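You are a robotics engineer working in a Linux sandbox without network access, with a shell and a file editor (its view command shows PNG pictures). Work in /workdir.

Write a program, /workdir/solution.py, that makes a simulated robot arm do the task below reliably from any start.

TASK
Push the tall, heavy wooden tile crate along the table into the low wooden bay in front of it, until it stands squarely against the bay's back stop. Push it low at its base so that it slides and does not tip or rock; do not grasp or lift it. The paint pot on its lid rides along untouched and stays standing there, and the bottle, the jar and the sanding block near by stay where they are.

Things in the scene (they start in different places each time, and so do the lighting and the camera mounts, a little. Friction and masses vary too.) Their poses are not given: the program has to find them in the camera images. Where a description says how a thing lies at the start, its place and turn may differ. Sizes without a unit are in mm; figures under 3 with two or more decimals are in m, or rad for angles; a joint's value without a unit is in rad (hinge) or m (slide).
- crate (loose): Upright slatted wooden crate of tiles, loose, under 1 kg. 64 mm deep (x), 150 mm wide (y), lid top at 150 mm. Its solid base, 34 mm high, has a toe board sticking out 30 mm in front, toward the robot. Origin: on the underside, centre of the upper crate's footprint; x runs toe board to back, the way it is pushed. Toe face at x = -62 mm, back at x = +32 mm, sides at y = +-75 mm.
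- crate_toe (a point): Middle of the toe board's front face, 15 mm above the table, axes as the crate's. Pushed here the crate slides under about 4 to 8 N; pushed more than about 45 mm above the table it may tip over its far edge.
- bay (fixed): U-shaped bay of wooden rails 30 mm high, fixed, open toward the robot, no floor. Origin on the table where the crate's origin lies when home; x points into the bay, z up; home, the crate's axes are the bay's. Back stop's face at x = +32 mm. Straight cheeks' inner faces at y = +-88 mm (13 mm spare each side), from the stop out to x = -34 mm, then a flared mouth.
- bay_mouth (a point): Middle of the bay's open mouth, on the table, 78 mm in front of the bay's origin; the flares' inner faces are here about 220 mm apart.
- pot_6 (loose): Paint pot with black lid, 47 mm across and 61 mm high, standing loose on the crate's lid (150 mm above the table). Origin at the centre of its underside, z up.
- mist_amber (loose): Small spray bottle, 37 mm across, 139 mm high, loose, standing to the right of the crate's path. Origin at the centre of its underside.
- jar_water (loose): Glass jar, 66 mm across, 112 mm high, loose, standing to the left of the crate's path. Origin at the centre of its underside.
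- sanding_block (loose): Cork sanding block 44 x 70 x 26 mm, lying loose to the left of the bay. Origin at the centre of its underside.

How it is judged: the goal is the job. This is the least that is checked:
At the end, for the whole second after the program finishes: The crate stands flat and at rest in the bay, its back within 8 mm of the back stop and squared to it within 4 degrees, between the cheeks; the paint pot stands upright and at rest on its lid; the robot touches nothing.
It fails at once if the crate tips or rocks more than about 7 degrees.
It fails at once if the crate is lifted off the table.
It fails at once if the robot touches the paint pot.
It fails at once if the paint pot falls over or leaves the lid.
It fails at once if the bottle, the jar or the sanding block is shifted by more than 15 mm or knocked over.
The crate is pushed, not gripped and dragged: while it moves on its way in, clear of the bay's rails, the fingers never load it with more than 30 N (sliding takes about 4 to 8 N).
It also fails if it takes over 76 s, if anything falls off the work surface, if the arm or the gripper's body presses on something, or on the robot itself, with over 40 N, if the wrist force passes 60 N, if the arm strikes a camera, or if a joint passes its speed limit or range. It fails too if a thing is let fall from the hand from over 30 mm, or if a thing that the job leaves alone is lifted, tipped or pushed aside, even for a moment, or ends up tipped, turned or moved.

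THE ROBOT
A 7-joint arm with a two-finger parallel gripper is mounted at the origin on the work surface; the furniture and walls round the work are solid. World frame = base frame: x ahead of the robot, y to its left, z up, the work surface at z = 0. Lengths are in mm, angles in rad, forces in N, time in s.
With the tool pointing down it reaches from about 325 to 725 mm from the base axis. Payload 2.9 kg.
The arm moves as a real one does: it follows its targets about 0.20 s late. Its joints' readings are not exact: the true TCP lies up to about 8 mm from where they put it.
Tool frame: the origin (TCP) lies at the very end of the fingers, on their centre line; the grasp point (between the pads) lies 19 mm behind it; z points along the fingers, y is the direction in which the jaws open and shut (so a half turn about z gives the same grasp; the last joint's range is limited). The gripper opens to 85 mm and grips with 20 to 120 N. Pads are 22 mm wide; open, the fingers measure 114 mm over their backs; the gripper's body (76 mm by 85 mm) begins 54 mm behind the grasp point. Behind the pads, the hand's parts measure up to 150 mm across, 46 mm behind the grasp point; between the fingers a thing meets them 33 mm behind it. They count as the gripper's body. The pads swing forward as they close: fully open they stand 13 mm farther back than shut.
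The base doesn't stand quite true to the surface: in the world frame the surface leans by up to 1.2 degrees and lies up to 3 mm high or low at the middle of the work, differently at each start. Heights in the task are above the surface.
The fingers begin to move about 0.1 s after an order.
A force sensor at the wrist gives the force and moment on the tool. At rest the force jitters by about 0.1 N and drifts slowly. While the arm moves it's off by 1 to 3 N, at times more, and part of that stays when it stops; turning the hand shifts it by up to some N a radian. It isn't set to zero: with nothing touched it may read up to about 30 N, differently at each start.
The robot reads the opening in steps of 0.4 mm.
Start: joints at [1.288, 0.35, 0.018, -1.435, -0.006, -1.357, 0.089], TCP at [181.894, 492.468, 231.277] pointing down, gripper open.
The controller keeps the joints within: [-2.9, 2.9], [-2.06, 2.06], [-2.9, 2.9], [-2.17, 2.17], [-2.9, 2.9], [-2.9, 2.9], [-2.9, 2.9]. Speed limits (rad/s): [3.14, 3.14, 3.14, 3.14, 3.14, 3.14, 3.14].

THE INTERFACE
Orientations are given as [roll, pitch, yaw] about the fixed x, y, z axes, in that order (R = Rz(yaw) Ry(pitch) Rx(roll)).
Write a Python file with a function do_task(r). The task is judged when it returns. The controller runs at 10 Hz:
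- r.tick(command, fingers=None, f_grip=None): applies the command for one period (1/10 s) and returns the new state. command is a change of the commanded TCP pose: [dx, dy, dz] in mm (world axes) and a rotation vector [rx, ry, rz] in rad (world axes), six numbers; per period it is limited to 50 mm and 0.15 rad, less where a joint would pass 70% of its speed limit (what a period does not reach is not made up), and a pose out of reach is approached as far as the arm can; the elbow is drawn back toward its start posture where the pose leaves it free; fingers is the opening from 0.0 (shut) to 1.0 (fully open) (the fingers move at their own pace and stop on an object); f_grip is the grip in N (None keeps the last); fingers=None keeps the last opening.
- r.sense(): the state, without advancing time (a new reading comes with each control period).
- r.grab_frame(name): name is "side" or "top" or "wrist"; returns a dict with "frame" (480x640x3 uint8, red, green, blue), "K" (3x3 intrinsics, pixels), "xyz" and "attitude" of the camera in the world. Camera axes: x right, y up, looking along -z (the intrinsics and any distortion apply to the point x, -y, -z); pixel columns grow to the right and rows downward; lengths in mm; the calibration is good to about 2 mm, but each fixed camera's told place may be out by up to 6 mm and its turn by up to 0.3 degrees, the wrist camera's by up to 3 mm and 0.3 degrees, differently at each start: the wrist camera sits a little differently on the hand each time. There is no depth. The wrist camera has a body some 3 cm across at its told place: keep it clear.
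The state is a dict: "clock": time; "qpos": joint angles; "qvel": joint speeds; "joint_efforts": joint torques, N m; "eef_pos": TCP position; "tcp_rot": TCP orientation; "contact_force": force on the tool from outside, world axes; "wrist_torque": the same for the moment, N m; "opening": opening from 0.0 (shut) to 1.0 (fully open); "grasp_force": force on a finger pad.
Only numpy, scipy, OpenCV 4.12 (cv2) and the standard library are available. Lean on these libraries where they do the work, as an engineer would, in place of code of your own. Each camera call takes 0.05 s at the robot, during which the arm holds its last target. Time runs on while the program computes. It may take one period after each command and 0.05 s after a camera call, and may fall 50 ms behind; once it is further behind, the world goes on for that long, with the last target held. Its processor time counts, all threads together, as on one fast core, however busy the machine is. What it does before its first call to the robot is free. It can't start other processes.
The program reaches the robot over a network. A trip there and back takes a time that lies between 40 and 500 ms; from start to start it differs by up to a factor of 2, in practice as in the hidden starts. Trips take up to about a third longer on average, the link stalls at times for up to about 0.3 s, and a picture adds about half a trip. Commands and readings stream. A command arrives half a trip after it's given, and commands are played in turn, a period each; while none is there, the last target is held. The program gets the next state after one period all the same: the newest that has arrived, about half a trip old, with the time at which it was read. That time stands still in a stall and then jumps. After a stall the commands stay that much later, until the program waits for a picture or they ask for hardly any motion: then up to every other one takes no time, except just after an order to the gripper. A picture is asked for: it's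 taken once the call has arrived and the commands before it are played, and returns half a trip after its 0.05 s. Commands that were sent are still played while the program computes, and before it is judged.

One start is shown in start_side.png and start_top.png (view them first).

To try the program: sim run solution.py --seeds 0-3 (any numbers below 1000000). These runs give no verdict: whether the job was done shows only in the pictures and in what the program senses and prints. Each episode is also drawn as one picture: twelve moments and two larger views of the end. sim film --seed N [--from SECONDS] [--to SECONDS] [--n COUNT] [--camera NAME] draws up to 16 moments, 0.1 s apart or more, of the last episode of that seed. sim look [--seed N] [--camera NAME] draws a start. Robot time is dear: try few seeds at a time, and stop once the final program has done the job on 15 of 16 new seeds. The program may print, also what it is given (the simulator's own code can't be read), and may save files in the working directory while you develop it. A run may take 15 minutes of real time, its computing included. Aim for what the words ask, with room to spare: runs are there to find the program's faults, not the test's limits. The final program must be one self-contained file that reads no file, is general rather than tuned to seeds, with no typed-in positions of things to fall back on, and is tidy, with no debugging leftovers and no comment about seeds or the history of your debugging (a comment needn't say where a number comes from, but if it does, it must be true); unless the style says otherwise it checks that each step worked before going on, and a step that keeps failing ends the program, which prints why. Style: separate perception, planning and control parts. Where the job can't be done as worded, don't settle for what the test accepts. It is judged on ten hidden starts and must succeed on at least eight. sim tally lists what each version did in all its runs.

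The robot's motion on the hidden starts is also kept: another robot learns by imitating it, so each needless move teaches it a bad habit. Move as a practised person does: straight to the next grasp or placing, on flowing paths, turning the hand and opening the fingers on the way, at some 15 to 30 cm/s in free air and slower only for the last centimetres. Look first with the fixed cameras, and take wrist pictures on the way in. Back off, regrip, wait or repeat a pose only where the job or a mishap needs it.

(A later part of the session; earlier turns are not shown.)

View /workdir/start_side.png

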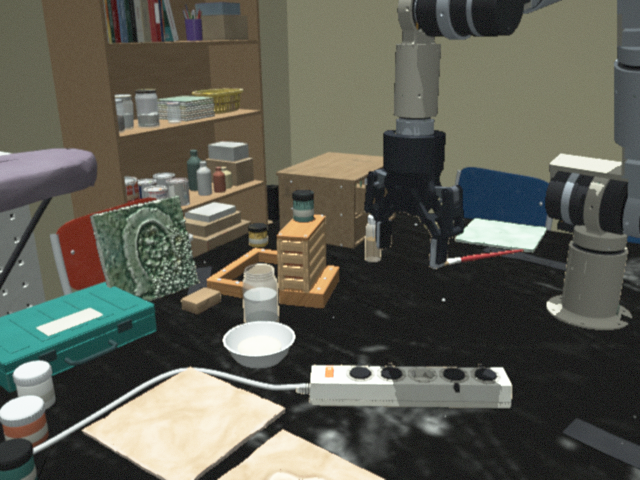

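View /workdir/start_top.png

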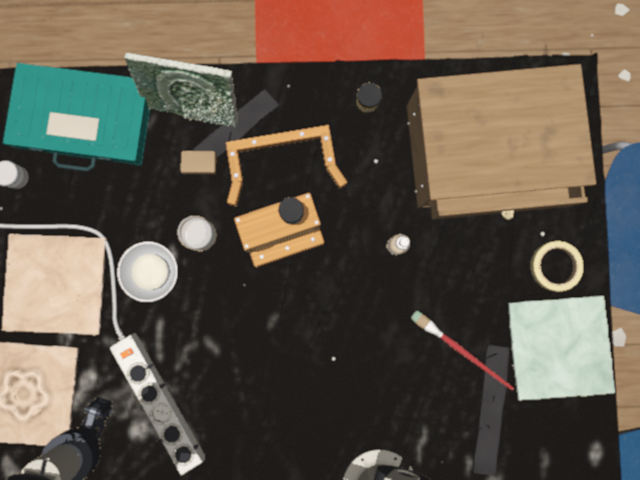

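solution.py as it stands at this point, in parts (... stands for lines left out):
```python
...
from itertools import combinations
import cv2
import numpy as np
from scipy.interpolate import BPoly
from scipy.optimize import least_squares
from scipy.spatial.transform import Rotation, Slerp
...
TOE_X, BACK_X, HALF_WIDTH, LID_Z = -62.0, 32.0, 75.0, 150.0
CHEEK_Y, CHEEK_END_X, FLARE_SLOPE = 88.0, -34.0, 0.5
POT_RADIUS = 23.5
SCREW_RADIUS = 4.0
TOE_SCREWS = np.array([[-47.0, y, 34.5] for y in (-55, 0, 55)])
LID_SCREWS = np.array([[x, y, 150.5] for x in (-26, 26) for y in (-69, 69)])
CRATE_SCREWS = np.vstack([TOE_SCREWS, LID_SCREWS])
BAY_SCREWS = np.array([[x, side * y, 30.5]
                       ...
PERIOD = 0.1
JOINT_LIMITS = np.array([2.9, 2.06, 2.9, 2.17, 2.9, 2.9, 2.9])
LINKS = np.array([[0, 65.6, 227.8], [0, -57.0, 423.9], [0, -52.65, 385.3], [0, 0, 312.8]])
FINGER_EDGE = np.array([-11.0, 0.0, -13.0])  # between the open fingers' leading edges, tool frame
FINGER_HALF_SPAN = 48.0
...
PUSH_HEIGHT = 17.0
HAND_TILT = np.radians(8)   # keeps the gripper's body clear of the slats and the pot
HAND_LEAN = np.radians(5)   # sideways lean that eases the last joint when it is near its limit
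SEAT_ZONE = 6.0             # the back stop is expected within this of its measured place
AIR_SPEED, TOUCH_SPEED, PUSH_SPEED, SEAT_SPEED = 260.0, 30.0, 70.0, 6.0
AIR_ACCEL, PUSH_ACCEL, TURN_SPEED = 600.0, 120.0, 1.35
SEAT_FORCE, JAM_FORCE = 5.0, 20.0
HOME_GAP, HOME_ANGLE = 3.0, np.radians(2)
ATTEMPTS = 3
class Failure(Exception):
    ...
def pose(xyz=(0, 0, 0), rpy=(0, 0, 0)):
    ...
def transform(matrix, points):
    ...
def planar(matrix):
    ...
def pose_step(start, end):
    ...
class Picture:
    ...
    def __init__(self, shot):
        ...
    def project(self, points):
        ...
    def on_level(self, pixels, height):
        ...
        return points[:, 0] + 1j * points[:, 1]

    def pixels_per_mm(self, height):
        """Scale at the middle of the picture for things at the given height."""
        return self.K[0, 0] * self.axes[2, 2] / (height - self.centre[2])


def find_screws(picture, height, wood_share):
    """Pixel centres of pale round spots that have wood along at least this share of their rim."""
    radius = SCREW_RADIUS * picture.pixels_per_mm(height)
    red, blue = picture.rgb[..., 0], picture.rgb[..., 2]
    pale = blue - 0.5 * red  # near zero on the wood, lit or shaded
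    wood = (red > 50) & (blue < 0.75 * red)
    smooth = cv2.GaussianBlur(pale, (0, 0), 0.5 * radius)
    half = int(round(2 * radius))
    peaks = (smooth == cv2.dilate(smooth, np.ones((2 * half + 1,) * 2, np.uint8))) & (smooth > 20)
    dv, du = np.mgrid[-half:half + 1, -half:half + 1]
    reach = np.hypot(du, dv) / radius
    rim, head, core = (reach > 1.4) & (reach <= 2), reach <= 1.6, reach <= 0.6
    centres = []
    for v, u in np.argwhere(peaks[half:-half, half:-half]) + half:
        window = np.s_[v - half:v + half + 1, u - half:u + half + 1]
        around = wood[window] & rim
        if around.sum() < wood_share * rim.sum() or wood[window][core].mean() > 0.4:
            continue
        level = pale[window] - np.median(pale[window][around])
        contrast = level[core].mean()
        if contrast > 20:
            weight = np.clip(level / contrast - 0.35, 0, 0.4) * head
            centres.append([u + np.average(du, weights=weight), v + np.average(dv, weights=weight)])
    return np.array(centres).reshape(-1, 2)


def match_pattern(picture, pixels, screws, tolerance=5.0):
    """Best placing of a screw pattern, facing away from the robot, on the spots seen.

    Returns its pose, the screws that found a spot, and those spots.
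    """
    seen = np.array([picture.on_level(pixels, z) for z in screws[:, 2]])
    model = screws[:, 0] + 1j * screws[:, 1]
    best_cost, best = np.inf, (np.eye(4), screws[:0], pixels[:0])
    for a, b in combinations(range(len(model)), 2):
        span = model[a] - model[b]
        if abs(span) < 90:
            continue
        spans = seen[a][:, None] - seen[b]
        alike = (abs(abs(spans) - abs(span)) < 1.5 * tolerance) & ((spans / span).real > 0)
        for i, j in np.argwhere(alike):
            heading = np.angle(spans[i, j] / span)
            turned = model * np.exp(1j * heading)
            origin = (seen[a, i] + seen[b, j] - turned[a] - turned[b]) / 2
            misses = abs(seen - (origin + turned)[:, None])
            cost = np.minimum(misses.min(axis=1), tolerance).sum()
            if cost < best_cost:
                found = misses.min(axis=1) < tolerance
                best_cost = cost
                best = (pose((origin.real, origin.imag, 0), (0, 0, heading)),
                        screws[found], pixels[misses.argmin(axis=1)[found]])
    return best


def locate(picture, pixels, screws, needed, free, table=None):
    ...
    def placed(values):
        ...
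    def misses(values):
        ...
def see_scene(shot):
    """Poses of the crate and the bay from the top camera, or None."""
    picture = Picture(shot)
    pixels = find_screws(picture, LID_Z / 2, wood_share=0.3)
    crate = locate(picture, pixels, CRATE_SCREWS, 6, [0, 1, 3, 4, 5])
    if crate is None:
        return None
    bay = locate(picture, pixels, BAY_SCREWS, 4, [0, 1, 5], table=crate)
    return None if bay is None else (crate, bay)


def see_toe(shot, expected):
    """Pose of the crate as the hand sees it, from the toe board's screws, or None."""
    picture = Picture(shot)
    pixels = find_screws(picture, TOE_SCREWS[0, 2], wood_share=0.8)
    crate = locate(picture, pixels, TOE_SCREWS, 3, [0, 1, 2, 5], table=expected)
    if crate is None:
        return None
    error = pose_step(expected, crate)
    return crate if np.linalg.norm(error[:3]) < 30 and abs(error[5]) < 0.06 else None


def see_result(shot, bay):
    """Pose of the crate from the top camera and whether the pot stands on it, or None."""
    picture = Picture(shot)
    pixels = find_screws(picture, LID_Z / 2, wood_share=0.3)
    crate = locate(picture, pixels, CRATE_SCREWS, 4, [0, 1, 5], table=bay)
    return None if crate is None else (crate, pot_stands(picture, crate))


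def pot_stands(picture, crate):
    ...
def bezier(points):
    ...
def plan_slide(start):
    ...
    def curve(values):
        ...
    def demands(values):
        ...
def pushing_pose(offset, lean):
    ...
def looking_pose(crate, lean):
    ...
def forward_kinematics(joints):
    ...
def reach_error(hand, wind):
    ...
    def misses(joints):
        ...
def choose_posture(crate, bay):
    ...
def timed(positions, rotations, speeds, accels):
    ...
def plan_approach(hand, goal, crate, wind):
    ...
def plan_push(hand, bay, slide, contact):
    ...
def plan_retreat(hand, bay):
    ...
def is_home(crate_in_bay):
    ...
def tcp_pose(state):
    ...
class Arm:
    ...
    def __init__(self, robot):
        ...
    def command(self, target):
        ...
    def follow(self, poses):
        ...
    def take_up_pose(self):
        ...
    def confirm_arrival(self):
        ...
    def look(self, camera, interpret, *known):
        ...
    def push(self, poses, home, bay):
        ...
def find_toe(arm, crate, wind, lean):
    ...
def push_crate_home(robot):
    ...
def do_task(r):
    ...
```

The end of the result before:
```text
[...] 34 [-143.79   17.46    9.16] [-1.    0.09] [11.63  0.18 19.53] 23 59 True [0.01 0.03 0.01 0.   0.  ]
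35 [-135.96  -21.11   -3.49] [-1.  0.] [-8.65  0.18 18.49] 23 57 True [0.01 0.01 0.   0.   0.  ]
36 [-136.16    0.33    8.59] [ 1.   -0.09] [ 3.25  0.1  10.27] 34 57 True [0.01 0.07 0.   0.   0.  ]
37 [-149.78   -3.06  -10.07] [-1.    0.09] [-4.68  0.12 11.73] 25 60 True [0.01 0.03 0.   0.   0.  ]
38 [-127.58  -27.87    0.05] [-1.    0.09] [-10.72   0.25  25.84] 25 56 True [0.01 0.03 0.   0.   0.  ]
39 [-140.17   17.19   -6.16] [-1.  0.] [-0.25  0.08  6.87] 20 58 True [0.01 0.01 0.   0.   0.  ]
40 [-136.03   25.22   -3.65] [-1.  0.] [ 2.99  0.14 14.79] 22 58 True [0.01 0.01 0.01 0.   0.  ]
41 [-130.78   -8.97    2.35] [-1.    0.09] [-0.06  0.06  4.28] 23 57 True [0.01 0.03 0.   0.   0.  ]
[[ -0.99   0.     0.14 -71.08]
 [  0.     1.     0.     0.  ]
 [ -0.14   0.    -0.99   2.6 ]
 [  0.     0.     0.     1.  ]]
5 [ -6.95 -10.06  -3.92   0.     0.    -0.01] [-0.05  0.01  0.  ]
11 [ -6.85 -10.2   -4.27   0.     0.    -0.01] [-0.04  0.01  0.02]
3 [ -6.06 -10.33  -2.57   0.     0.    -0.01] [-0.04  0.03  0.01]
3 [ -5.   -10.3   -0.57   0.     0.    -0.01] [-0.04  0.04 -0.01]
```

```bash
cd /workdir; cat > wrap.txt <<'E'

_do=do_task
class _Rec:
    def __init__(s,r): s.r=r;s.log=[];s.pics=[]
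    def sense(s): return s.r.sense()
    def tick(s,c,**k):
        st=s.r.tick(c,**k);s.log.append((np.array(c),st));return st
    def grab_frame(s,n):
        f=s.r.grab_frame(n);s.pics.append((n,len(s.log),f,s.r.sense()));return f
def do_task(r):
    import pickle
    x=_Rec(r)
    try: _do(x)
    finally:
        k='%.0f'%(x.pics[0][2]['xyz'][0]*100);print('log',k)
        pickle.dump((x.log,x.pics),open('/workdir/d/r%s.pkl'%k,'wb'))
E
cat solution.py wrap.txt > dev.py; sim run dev.py --seeds 2,20,31
```

```text
seed 2: ran (10.55 s)
  peaks (forces smoothed over 0.04 s; joint_speed as a share of its limit): {'wrist_N': 13.57, 'joint_speed': 0.53}
  printed:
    push ended, stop felt: crate 0.3 mm from the stop, -0.7 mm off centre, -0.0 deg off square
    done: the crate is home
    log 40420
seed 20: ran (12.0 s, 0.08 s of it while the program computed)
  peaks (forces smoothed over 0.04 s; joint_speed as a share of its limit): {'wrist_N': 15.76, 'joint_speed': 0.31}
  printed:
    push ended, stop felt: crate 0.3 mm from the stop, 0.5 mm off centre, 0.0 deg off square
    done: the crate is home
    log 41254
seed 31: ran (13.67 s, 0.07 s of it while the program computed)
  peaks (forces smoothed over 0.04 s; joint_speed as a share of its limit): {'wrist_N': 20.42, 'joint_speed': 0.52}
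  printed:
    push ended, stop felt: crate 0.1 mm from the stop, -3.4 mm off centre, 0.0 deg off square
    done: the crate is home
    log 36556
seed 2 drawn, picture: /workdir/pics/film_6_2.png
seed 20 drawn, picture: /workdir/pics/film_6_20.png
seed 31 drawn, picture: /workdir/pics/film_6_31.png
3 run
```

View /workdir/pics/film_6_31.png

```bash
cd /workdir; cat > an.py <<'E'
import sys,pickle
from solution import *
np.set_printoptions(precision=2,suppress=True,linewidth=190)
log,pics=pickle.load(open('d/r%s.pkl'%sys.argv[1],'rb'))
c,b=see_scene(pics[0][2]);w=[p for p in pics if p[0]=='wrist'][0];nc=see_toe(w[2],c)
st=planar(np.linalg.inv(b)@c);nb=nc@np.linalg.inv(pose((*st[:2],0),(0,0,st[2])));print(st,pose_step(c,nc),[(p[0],p[1]) for p in pics],choose_posture(c,b))
f0=log[w[1]][1]['contact_force']
for i,(cm,s) in enumerate(log):
    T=np.linalg.inv(nb)@tcp_pose(s)
    print(i,'%.2f %.1f'%(s['clock'],np.linalg.norm(cm[:3])),transform(T,FINGER_EDGE)-[TOE_X,0,0],'%.1f'%np.degrees(np.arctan2(-T[0,1],T[1,1])),(s['contact_force']-f0)@nb[:3,:3],s['qpos'][[0,2,3,5,6]],'%.3f'%abs(s['qvel']).max())
E
python3 an.py 36556
python3 -c "
import cv2,pickle,numpy as np
o=[]
for k in (40420,41254,36556):
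  l,p=pickle.load(open(f'd/r{k}.pkl','rb'));o.append(np.hstack([x[2]['frame'] for x in p[:3]]))
cv2.imwrite('m.png',np.vstack(o)[...,::-1])"
```

View /workdir/m.png

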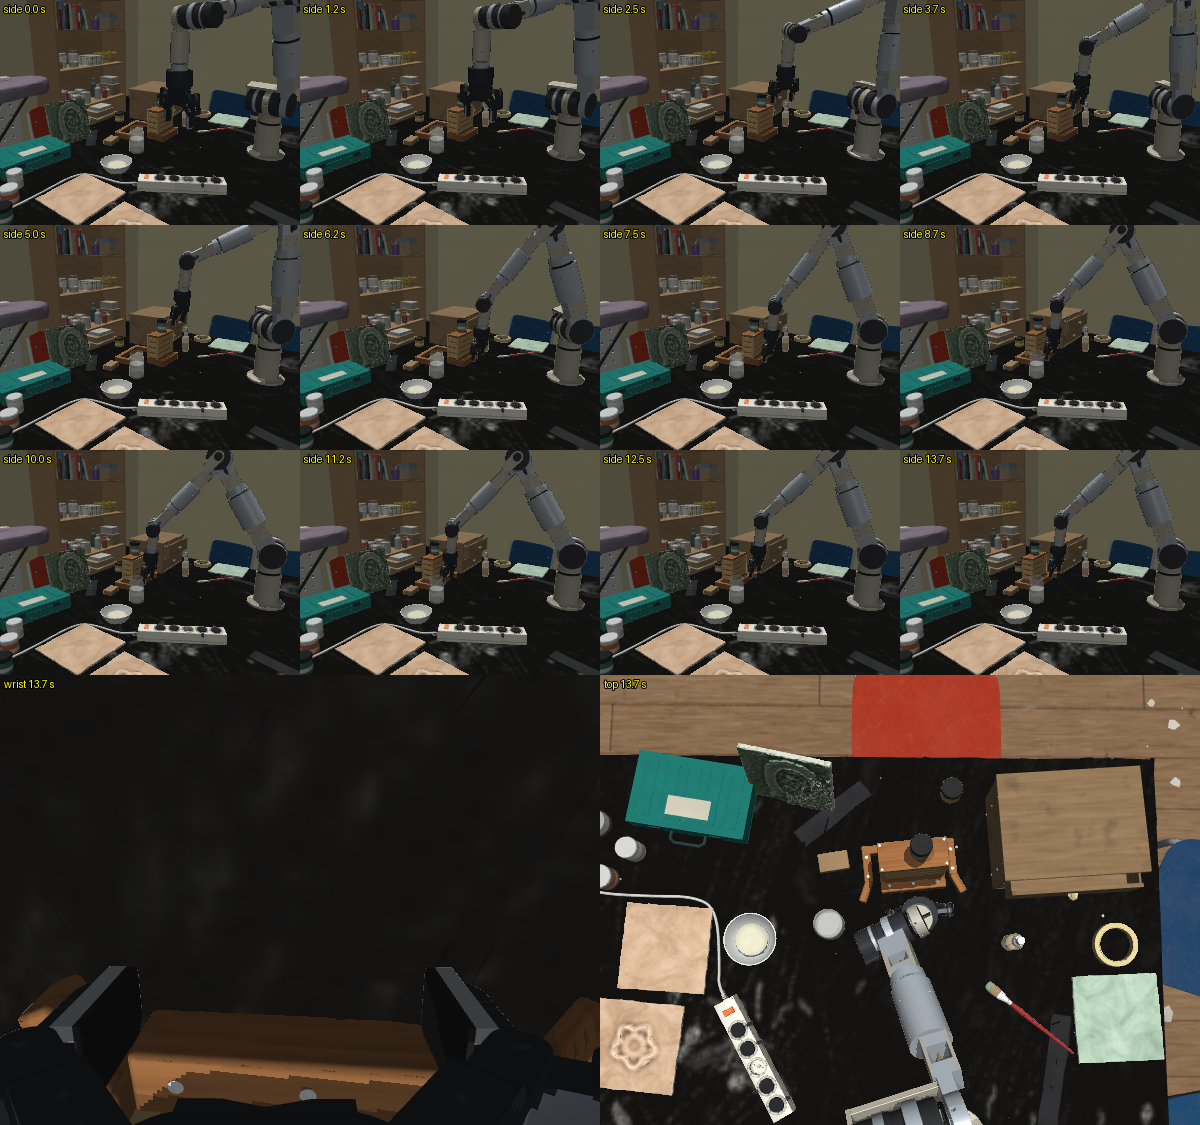

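```text
Traceback (most recent call last):
  File "/workdir/an.py", line 6, in <module>
    st=planar(np.linalg.inv(b)@c);nb=nc@np.linalg.inv(pose((*st[:2],0),(0,0,st[2])));print(st,pose_step(c,nc),[(p[0],p[1]) for p in pics],choose_posture(c,b))
                                     ~~^~~~~~~~~~~~~~~~~~~~~~~~~~~~~~~~~~~~~~~~~~~~~
ValueError: matmul: Input operand 0 does not have enough dimensions (has 0, gufunc core with signature (n?,k),(k,m?)->(n?,m?) requires 1)
```

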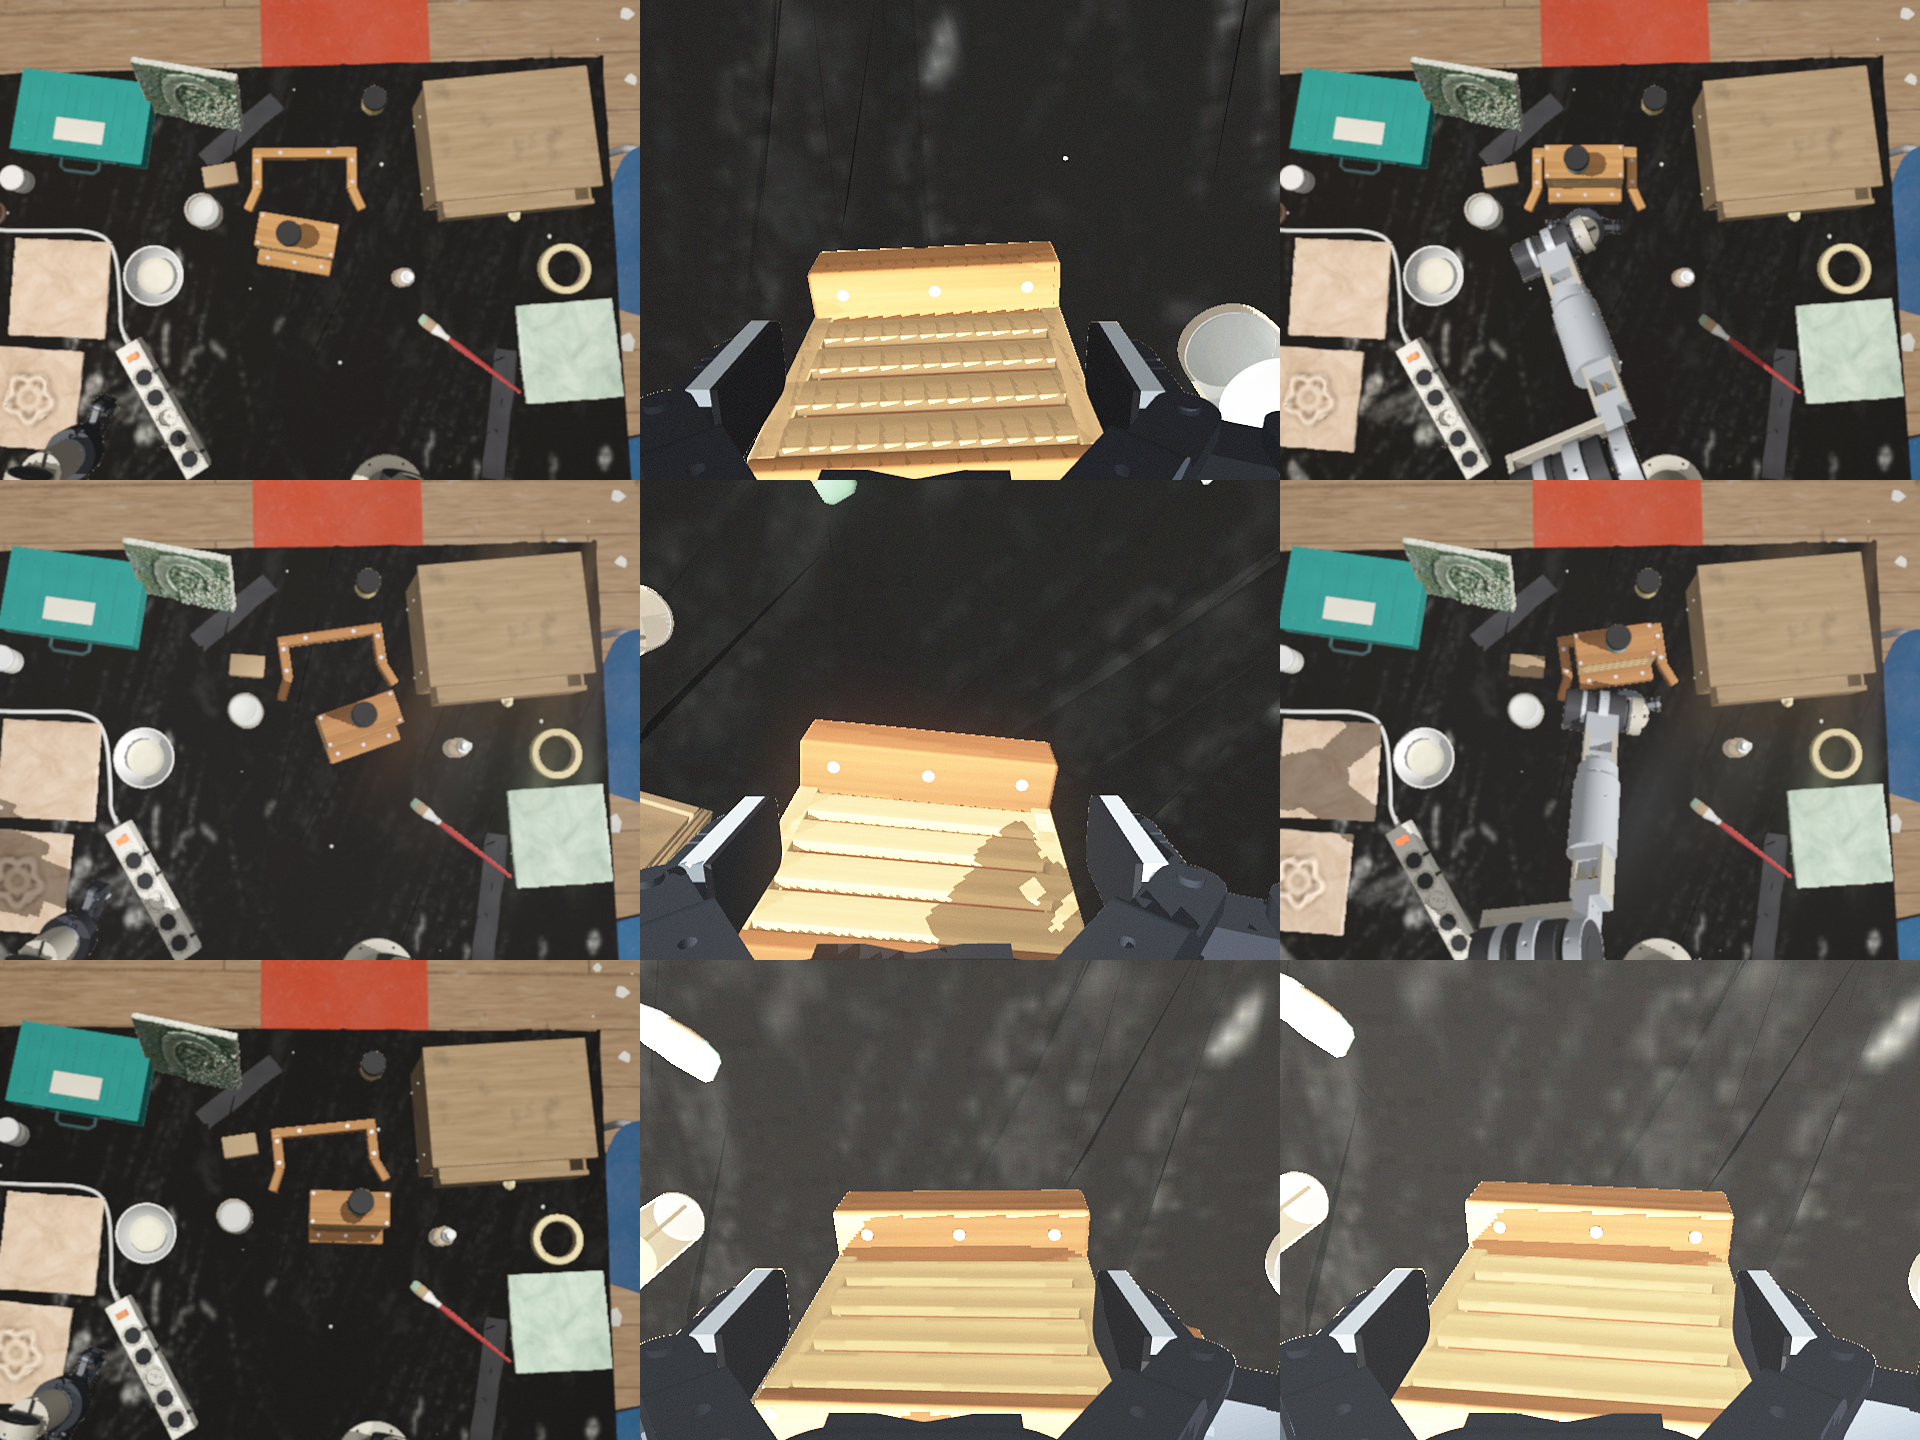

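```bash
cd /workdir; python3 - <<'E'
s=open('solution.py').read()
s=s.replace('''def find_screws(picture, height, wood_share):
    """Pixel centres of pale round spots that have wood along at least this share of their rim."""
    radius = SCREW_RADIUS * picture.pixels_per_mm(height)
''','''def find_far_screws(picture):
    """Pixel centres of screw heads a few pixels across: pale spots with wood beside them."""
    radius = SCREW_RADIUS * picture.pixels_per_mm(LID_Z / 2)
''').replace("wood_share * rim.sum() or wood[window][core].mean() > 0.4","0.3 * rim.sum()")
s=s.replace("find_screws(picture, LID_Z / 2, wood_share=0.3)","find_far_screws(picture)").replace("find_screws(picture, TOE_SCREWS[0, 2], wood_share=0.8)","find_near_screws(picture)")
s=s.replace('''def match_pattern(''','''def find_near_screws(picture):
    """Pixel centres of screw heads seen close up: colourless discs, even on overexposed wood."""
    area = np.pi * (SCREW_RADIUS * picture.pixels_per_mm(TOE_SCREWS[0, 2])) ** 2
    rgb = cv2.GaussianBlur(picture.rgb, (0, 0), 0.8)
    red, blue = rgb[..., 0], rgb[..., 2]
    warmth = np.clip(255 * (red - blue) / np.maximum(red, 1), 0, 255) * (red > 45)
    params = cv2.SimpleBlobDetector_Params()
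    params.minThreshold, params.maxThreshold, params.thresholdStep = 8, 110, 12
    params.minArea, params.maxArea = 0.45 * area, 1.8 * area
    params.minInertiaRatio, params.minConvexity = 0.4, 0.88
    blobs = cv2.SimpleBlobDetector_create(params).detect(warmth.astype(np.uint8))
    return np.array([blob.pt for blob in blobs]).reshape(-1, 2)


def match_pattern(''')
open('solution.py','w').write(s)
E
cat > wt.py <<'E'
import glob,pickle,time
from solution import *
np.set_printoptions(precision=2,suppress=True,linewidth=190)
for k in sorted(glob.glob('d/r*')):
    log,pics=pickle.load(open(k,'rb'));c,b=see_scene(pics[0][2])
    for n,i,f,s in pics:
        if n!='wrist':continue
        row=[]
        for g in (1,1.3,1.6,0.5):
            h=dict(f);h['frame']=np.clip(f['frame']*float(g),0,255).astype(np.uint8)
            t=time.process_time();r=see_toe(h,c);t=time.process_time()-t
            row.append((len(find_near_screws(Picture(h))),None if r is None else pose_step(c,r)[[0,1,2,5]]*[1,1,1,57.3]))
        print(k,'%.3f'%t,*row[0],'|',[(a,x is not None) for a,x in row[1:]])
E
python3 wt.py; python3 an.py 36556; python3 -c "
import pickle
l,p=pickle.load(open('/workdir/d/r36556.pkl','rb'));print(p[1][2]['frame'][275,198:240:3])"
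```

```text
d/r36556.pkl 0.012 3 [-11.43  -4.48  -3.59  -0.45] | [(3, True), (3, True), (3, True)]
d/r36556.pkl 0.013 3 [-11.61  -4.64  -3.54  -0.45] | [(3, True), (1, False), (3, True)]
d/r36556.pkl 0.012 3 [-11.59  -4.63  -3.54  -0.44] | [(3, True), (0, False), (3, True)]
d/r36556.pkl 0.012 4 [-11.56  -4.45  -3.85  -0.43] | [(4, True), (3, True), (4, True)]
d/r40420.pkl 0.012 3 [-4.23 -6.98 -4.03 -0.21] | [(3, True), (0, False), (3, True)]
d/r41254.pkl 0.012 3 [-1.8   2.05 -0.48 -0.56] | [(3, True), (3, True), (3, True)]
[-137.07  -27.46   -0.13] [-11.43  -4.48  -3.59   0.     0.    -0.01] [('top', 1), ('wrist', 25), ('wrist', 25), ('wrist', 25), ('wrist', 31), ('top', 100)] (-1, np.float64(0.08726646259971647))
0 0.00 0.0 [-337.87  431.92  247.36] -116.1 [1.11 0.04 0.2 ] [ 1.28  0.02 -1.43 -1.36  0.09] 0.008
1 0.52 3.5 [-337.87  431.99  247.41] -116.1 [0.93 0.02 0.37] [ 1.28  0.02 -1.43 -1.36  0.09] 0.003
2 0.62 8.3 [-337.85  431.97  247.4 ] -116.1 [ 1.19 -0.02  0.11] [ 1.28  0.02 -1.43 -1.36  0.09] 0.003
3 0.71 14.7 [-337.8   431.95  247.41] -116.0 [ 1.2  -0.11  0.52] [ 1.28  0.02 -1.43 -1.36  0.09] 0.052
4 0.82 20.6 [-337.59  431.76  247.89] -115.4 [ 0.7   0.77 -0.17] [ 1.28  0.02 -1.43 -1.36  0.08] 0.188
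5 0.92 25.3 [-336.04  426.21  249.29] -114.0 [0.2  0.44 0.01] [ 1.28  0.02 -1.45 -1.36  0.05] 0.387
6 1.01 25.8 [-333.31  416.73  249.37] -111.9 [1.77 1.12 1.51] [ 1.27  0.02 -1.47 -1.35  0.01] 0.622
7 1.11 25.8 [-328.52  401.62  249.11] -108.6 [ 1.57 -0.48 -0.36] [ 1.26  0.02 -1.5  -1.35 -0.07] 0.888
8 1.22 25.8 [-321.28  379.78  248.67] -103.7 [-0.09 -0.96  0.65] [ 1.24  0.01 -1.54 -1.34 -0.18] 1.119
9 1.31 25.8 [-313.89  358.49  248.12] -99.0 [ 0.14 -1.4  -1.19] [ 1.21  0.   -1.58 -1.34 -0.29] 1.220
10 1.41 25.8 [-306.05  334.83  247.34] -93.7 [ 0.8   0.43 -0.34] [ 1.19 -0.01 -1.63 -1.33 -0.41] 1.238
11 1.52 25.8 [-297.67  309.44  246.17] -87.8 [ 0.81  0.13 -1.51] [ 1.17 -0.02 -1.67 -1.32 -0.55] 1.289
12 1.61 25.8 [-290.22  287.44  245.03] -82.7 [ 1.52 -0.57 -1.1 ] [ 1.15 -0.03 -1.71 -1.31 -0.67] 1.325
13 1.72 25.8 [-281.27  261.25  243.43] -76.7 [1.11 0.09 1.93] [ 1.12 -0.05 -1.75 -1.3  -0.81] 1.336
14 1.81 25.8 [-273.55  239.09  241.87] -71.6 [ 0.9  -0.15  2.14] [ 1.1  -0.07 -1.79 -1.29 -0.94] 1.357
15 1.91 25.8 [-265.03  215.02  239.9 ] -66.1 [ 1.36  0.16 -0.08] [ 1.08 -0.09 -1.82 -1.28 -1.07] 1.379
16 2.01 25.8 [-256.4   191.11  237.63] -60.5 [0.55 0.89 1.03] [ 1.05 -0.11 -1.86 -1.26 -1.21] 1.406
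17 2.11 25.8 [-247.59  167.35  235.01] -55.0 [ 1.67 -0.54 -1.2 ] [ 1.03 -0.13 -1.89 -1.24 -1.35] 1.435
18 2.21 25.8 [-238.62  143.82  231.99] -49.4 [ 1.03  0.6  -0.91] [ 1.   -0.16 -1.91 -1.22 -1.5 ] 1.464
19 2.31 25.8 [-229.44  120.53  228.45] -43.9 [-0.19 -1.15  0.35] [ 0.97 -0.19 -1.94 -1.2  -1.65] 1.501
20 2.42 25.3 [-219.19   95.66  223.89] -37.8 [-0.44  0.22 -0.15] [ 0.94 -0.23 -1.96 -1.17 -1.81] 1.547
21 2.52 20.6 [-209.35   73.16  218.89] -32.3 [ 0.1   0.72 -0.62] [ 0.91 -0.26 -1.98 -1.14 -1.97] 1.593
22 2.61 14.6 [-200.21   52.75  214.62] -27.2 [-0.56  0.41  0.75] [ 0.88 -0.29 -1.99 -1.1  -2.12] 1.631
23 2.72 8.3 [-188.28   28.5   207.02] -21.4 [1.73 1.21 0.76] [ 0.84 -0.33 -2.   -1.06 -2.29] 1.591
24 2.82 3.5 [-177.59    8.42  198.44] -16.7 [ 0.24 -2.75 -1.55] [ 0.8  -0.36 -2.   -1.02 -2.44] 1.377
25 3.95 2.4 [-155.15  -14.61  168.39] -6.8 [0. 0. 0.] [ 0.72 -0.39 -2.01 -0.9  -2.73] 0.001
26 4.05 7.2 [-155.17  -14.61  168.36] -6.8 [ 0.08 -0.23 -0.02] [ 0.72 -0.39 -2.01 -0.9  -2.73] 0.002
27 4.15 11.9 [-155.18  -14.36  168.36] -6.8 [ 0.09 -0.07  0.06] [ 0.72 -0.39 -2.01 -0.9  -2.73] 0.008
28 4.26 11.9 [-155.54  -14.04  168.33] -6.8 [ 0.7  -0.06  0.11] [ 0.72 -0.39 -2.01 -0.9  -2.73] 0.079
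29 4.35 7.1 [-158.72  -14.26  169.83] -6.9 [-0.48  0.05 -1.74] [ 0.72 -0.39 -2.01 -0.92 -2.73] 0.204
30 4.45 1.8 [-158.67  -14.22  178.68] -6.9 [ 0.42 -1.15  0.04] [ 0.72 -0.39 -2.   -0.94 -2.72] 0.283
31 4.90 3.7 [-154.92  -12.81  207.32] -6.7 [0.04 0.34 0.2 ] [ 0.72 -0.37 -1.95 -1.02 -2.72] 0.020
32 5.01 8.1 [-154.66  -13.09  207.84] -6.7 [-0.14  0.36 -0.06] [ 0.72 -0.37 -1.95 -1.02 -2.72] 0.013
33 5.11 14.5 [-154.55  -13.35  207.94] -6.7 [-0.15  0.11 -0.01] [ 0.72 -0.37 -1.95 -1.02 -2.72] 0.019
34 5.20 20.4 [-153.94  -13.54  207.94] -6.8 [-0.44 -0.55 -0.66] [ 0.72 -0.37 -1.95 -1.02 -2.72] 0.100
35 5.31 25.2 [-152.37  -13.74  204.39] -6.8 [-0.15 -0.04  0.5 ] [ 0.71 -0.37 -1.96 -1.   -2.72] 0.239
36 5.41 25.7 [-153.42  -15.36  193.2 ] -6.7 [-0.37 -0.6   1.14] [ 0.71 -0.37 -1.98 -0.97 -2.73] 0.390
37 5.50 25.7 [-154.18  -16.56  178.72] -6.6 [ 0.21 -0.18  1.1 ] [ 0.7  -0.37 -2.   -0.92 -2.73] 0.543
38 5.60 22.8 [-155.38  -17.71  158.07] -6.6 [-0.92  0.76  0.88] [ 0.69 -0.37 -2.04 -0.86 -2.74] 0.671
39 5.71 17.1 [-156.94  -18.99  132.35] -6.6 [ 0.66 -0.33  0.87] [ 0.68 -0.37 -2.07 -0.78 -2.75] 0.748
40 5.80 12.7 [-158.3   -19.83  109.48] -6.5 [0.64 0.08 0.96] [ 0.67 -0.37 -2.1  -0.71 -2.76] 0.753
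41 5.90 9.5 [-159.56  -20.51   85.46] -6.4 [-2.35  0.03 -0.76] [ 0.67 -0.37 -2.13 -0.64 -2.78] 0.677
42 6.01 6.8 [-160.23  -22.29   63.39] -6.4 [-0.98 -0.73  0.67] [ 0.66 -0.37 -2.14 -0.57 -2.81] 0.536
43 6.11 4.7 [-159.46  -24.71   47.81] -6.6 [-0.08  0.75 -0.89] [ 0.65 -0.37 -2.15 -0.53 -2.84] 0.391
44 6.20 3.3 [-157.24  -27.53   37.29] -6.8 [ 0.48 -0.93 -0.5 ] [ 0.63 -0.36 -2.15 -0.5  -2.85] 0.272
45 6.30 3.0 [-155.76  -29.72   28.52] -7.0 [ 0.24 -0.74 -0.55] [ 0.61 -0.35 -2.15 -0.48 -2.86] 0.190
46 6.41 3.0 [-153.19  -31.31   23.22] -7.2 [ 0.49  0.49 -0.43] [ 0.6  -0.34 -2.15 -0.47 -2.86] 0.145
47 6.50 3.6 [-148.72  -31.56   21.76] -7.2 [-0.11  0.16 -0.76] [ 0.58 -0.33 -2.14 -0.47 -2.86] 0.110
48 6.61 4.8 [-144.17  -31.68   21.03] -7.3 [-0.6   0.2   0.66] [ 0.57 -0.32 -2.13 -0.47 -2.86] 0.087
49 6.70 6.0 [-140.5   -31.57   20.78] -7.4 [-0.17  0.02  0.01] [ 0.56 -0.32 -2.12 -0.47 -2.86] 0.116
50 6.81 6.8 [-137.11  -31.96   20.49] -6.9 [-0.   -0.51 -0.36] [ 0.55 -0.3  -2.12 -0.47 -2.87] 0.224
51 6.90 6.9 [-135.21  -32.57   19.1 ] -6.7 [-3.7  -0.35  3.6 ] [ 0.52 -0.28 -2.12 -0.47 -2.86] 0.331
52 7.01 6.9 [-131.84  -33.71   17.17] -5.1 [-3.91 -0.02  3.03] [ 0.48 -0.23 -2.12 -0.47 -2.86] 0.496
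53 7.11 6.9 [-126.27  -35.16   16.72] -3.5 [-4.48 -0.17  5.  ] [ 0.42 -0.18 -2.11 -0.47 -2.86] 0.565
54 7.21 6.9 [-119.94  -36.58   16.58] -1.8 [-4.27 -0.23  5.67] [ 0.37 -0.12 -2.11 -0.48 -2.87] 0.574
55 7.31 6.9 [-113.3   -37.84   16.48] -0.2 [-4.   -1.67  4.67] [ 0.31 -0.07 -2.11 -0.48 -2.87] 0.504
56 7.40 6.9 [-107.17  -37.76   16.41] 1.1 [-3.67 -0.83  3.51] [ 0.27 -0.03 -2.1  -0.48 -2.87] 0.437
57 7.51 6.9 [-99.44 -36.46  17.19] 2.4 [-2.12 -0.6  -2.49] [ 0.23  0.01 -2.1  -0.49 -2.87] 0.330
58 7.59 6.9 [-92.84 -35.16  18.87] 3.3 [-1.53 -1.47 -2.34] [ 0.21  0.04 -2.09 -0.5  -2.88] 0.233
59 7.71 6.9 [-83.66 -32.85  20.21] 4.2 [-2.47 -1.19 -1.73] [ 0.19  0.06 -2.07 -0.5  -2.88] 0.171
60 7.80 6.9 [-77.21 -30.74  20.5 ] 4.6 [-1.95 -1.79 -2.44] [ 0.19  0.07 -2.05 -0.51 -2.88] 0.182
61 7.90 6.9 [-70.48 -28.29  20.55] 4.6 [-1.59 -0.25 -2.12] [ 0.19  0.07 -2.03 -0.52 -2.88] 0.191
62 8.01 6.9 [-63.42 -26.49  20.54] 4.3 [-1.54 -0.83 -1.16] [ 0.19  0.07 -2.01 -0.53 -2.87] 0.197
63 8.11 6.9 [-56.9  -23.94  20.53] 3.5 [-2.67 -0.91 -2.33] [ 0.2   0.07 -1.99 -0.54 -2.85] 0.213
64 8.20 6.9 [-50.88 -21.1   20.52] 2.9 [-2.79 -2.11 -1.5 ] [ 0.2   0.07 -1.97 -0.55 -2.83] 0.210
65 8.30 6.3 [-44.28 -17.86  20.48] 2.2 [-2.95 -0.58 -1.52] [ 0.21  0.07 -1.95 -0.57 -2.82] 0.214
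66 8.41 5.1 [-37.1  -14.9   20.42] 1.5 [-2.54 -0.44 -2.12] [ 0.21  0.07 -1.93 -0.58 -2.8 ] 0.216
67 8.50 3.9 [-30.97 -13.38  20.42] 1.0 [-3.32 -0.36 -1.58] [ 0.22  0.07 -1.91 -0.59 -2.79] 0.213
68 8.60 2.8 [-24.51 -12.71  20.5 ] 0.9 [-1.56 -0.71 -1.9 ] [ 0.22  0.07 -1.89 -0.6  -2.79] 0.194
69 8.70 1.5 [-18.75 -12.57  20.66] 0.8 [-2.68 -0.88 -2.45] [ 0.22  0.07 -1.87 -0.61 -2.79] 0.161
70 8.80 0.7 [-13.91 -12.22  20.7 ] 0.6 [-2.43 -0.03 -2.56] [ 0.21  0.07 -1.85 -0.62 -2.79] 0.131
71 8.89 0.6 [-10.36 -12.19  20.68] 0.5 [-2.17  0.33 -1.85] [ 0.21  0.08 -1.84 -0.62 -2.79] 0.100
72 8.89 0.6 [-10.36 -12.19  20.68] 0.5 [-2.17  0.33 -1.85] [ 0.21  0.08 -1.84 -0.62 -2.79] 0.100
73 8.89 0.6 [-10.36 -12.19  20.68] 0.5 [-2.17  0.33 -1.85] [ 0.21  0.08 -1.84 -0.62 -2.79] 0.100
74 9.21 0.6 [ -4.98 -12.41  20.64] 0.3 [-2.01  0.29 -2.09] [ 0.2   0.08 -1.83 -0.63 -2.79] 0.013
75 9.31 0.6 [ -4.71 -12.39  20.63] 0.3 [-2.42 -0.09 -1.89] [ 0.2   0.08 -1.83 -0.63 -2.79] 0.007
76 9.40 0.6 [ -4.44 -12.38  20.63] 0.2 [-2.46 -0.28 -1.55] [ 0.2   0.08 -1.82 -0.63 -2.79] 0.013
77 9.50 0.6 [ -3.94 -12.37  20.64] 0.2 [-2.42 -0.2  -1.81] [ 0.2   0.08 -1.82 -0.63 -2.79] 0.015
78 9.61 0.6 [ -3.28 -12.49  20.62] 0.2 [-2.64  0.35 -1.98] [ 0.2   0.08 -1.82 -0.63 -2.79] 0.017
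79 9.70 0.6 [ -2.68 -12.68  20.62] 0.2 [-2.64  0.73 -2.27] [ 0.2   0.08 -1.82 -0.63 -2.79] 0.018
80 9.80 0.6 [ -2.08 -12.89  20.63] 0.1 [-2.26  0.44 -2.19] [ 0.2   0.08 -1.82 -0.63 -2.79] 0.018
81 9.91 0.6 [ -1.48 -13.11  20.61] 0.1 [-2.08  0.88 -2.18] [ 0.2   0.09 -1.82 -0.63 -2.79] 0.020
82 10.00 0.6 [ -0.9  -13.38  20.63] 0.1 [-2.06  0.71 -2.25] [ 0.2   0.09 -1.81 -0.64 -2.79] 0.017
83 10.11 0.6 [ -0.32 -13.53  20.63] 0.1 [-2.6   0.69 -1.84] [ 0.2   0.09 -1.81 -0.64 -2.79] 0.018
84 10.20 0.6 [  0.19 -13.66  20.62] 0.1 [-2.57  0.63 -2.06] [ 0.2   0.09 -1.81 -0.64 -2.79] 0.019
85 10.31 0.6 [  0.8  -13.77  20.62] 0.1 [-2.53  0.5  -1.79] [ 0.2   0.09 -1.81 -0.64 -2.79] 0.018
86 10.41 0.6 [  1.38 -13.84  20.61] 0.1 [-2.55  0.33 -2.05] [ 0.2   0.09 -1.81 -0.64 -2.79] 0.018
87 10.50 0.6 [  1.74 -13.87  20.55] 0.1 [-3.2   0.17 -1.1 ] [ 0.2   0.09 -1.81 -0.64 -2.79] 0.017
88 10.61 0.5 [  1.81 -13.86  20.46] 0.1 [-5.97  0.32  0.97] [ 0.2   0.09 -1.8  -0.64 -2.79] 0.019
89 10.71 0.3 [  1.87 -13.87  20.42] 0.1 [-7.95  0.56  3.19] [ 0.2   0.09 -1.8  -0.64 -2.79] 0.019
90 10.81 1.3 [  1.92 -13.89  20.38] 0.1 [-9.84  0.92  5.23] [ 0.2   0.09 -1.8  -0.65 -2.79] 0.020
91 10.91 3.9 [  1.97 -13.89  20.35] 0.1 [-11.86   0.95   7.1 ] [ 0.2   0.09 -1.8  -0.65 -2.79] 0.021
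92 11.00 6.6 [  1.99 -13.88  20.3 ] 0.1 [-13.8    1.13   8.96] [ 0.2   0.09 -1.8  -0.65 -2.79] 0.019
93 11.11 9.2 [  2.01 -13.91  20.26] 0.1 [-15.52   1.46  11.02] [ 0.2   0.09 -1.8  -0.65 -2.79] 0.018
94 11.20 11.8 [  2.04 -13.9   20.24] 0.1 [-16.83   1.5   12.02] [ 0.2   0.09 -1.8  -0.65 -2.79] 0.010
95 11.30 11.8 [  2.03 -13.89  20.24] 0.1 [-16.82   1.36  11.98] [ 0.2   0.09 -1.8  -0.65 -2.79] 0.001
96 11.41 9.2 [  2.05 -13.9   20.25] 0.1 [-16.49   1.54  12.32] [ 0.2   0.09 -1.8  -0.65 -2.79] 0.011
97 11.50 6.6 [  1.76 -13.79  20.28] 0.1 [-4.05 -1.55  5.04] [ 0.2   0.09 -1.8  -0.65 -2.79] 0.157
98 11.59 3.9 [ -1.5  -14.72  20.91] 0.0 [ 1.01  0.58 -0.52] [ 0.19  0.09 -1.82 -0.63 -2.79] 0.224
99 11.71 1.4 [-11.74 -18.28  25.36] -0.1 [ 0.72 -0.22  0.03] [ 0.2   0.08 -1.85 -0.63 -2.79] 0.249
[[255 250 193]
 [255 254 221]
 [255 254 222]
 [255 254 222]
 [255 254 221]
 [255 255 231]
 [247 193 126]
 [238 185 114]
 [255 255 255]
 [255 255 255]
 [255 255 255]
 [255 255 255]
 [239 180 118]
 [239 188 130]]
```

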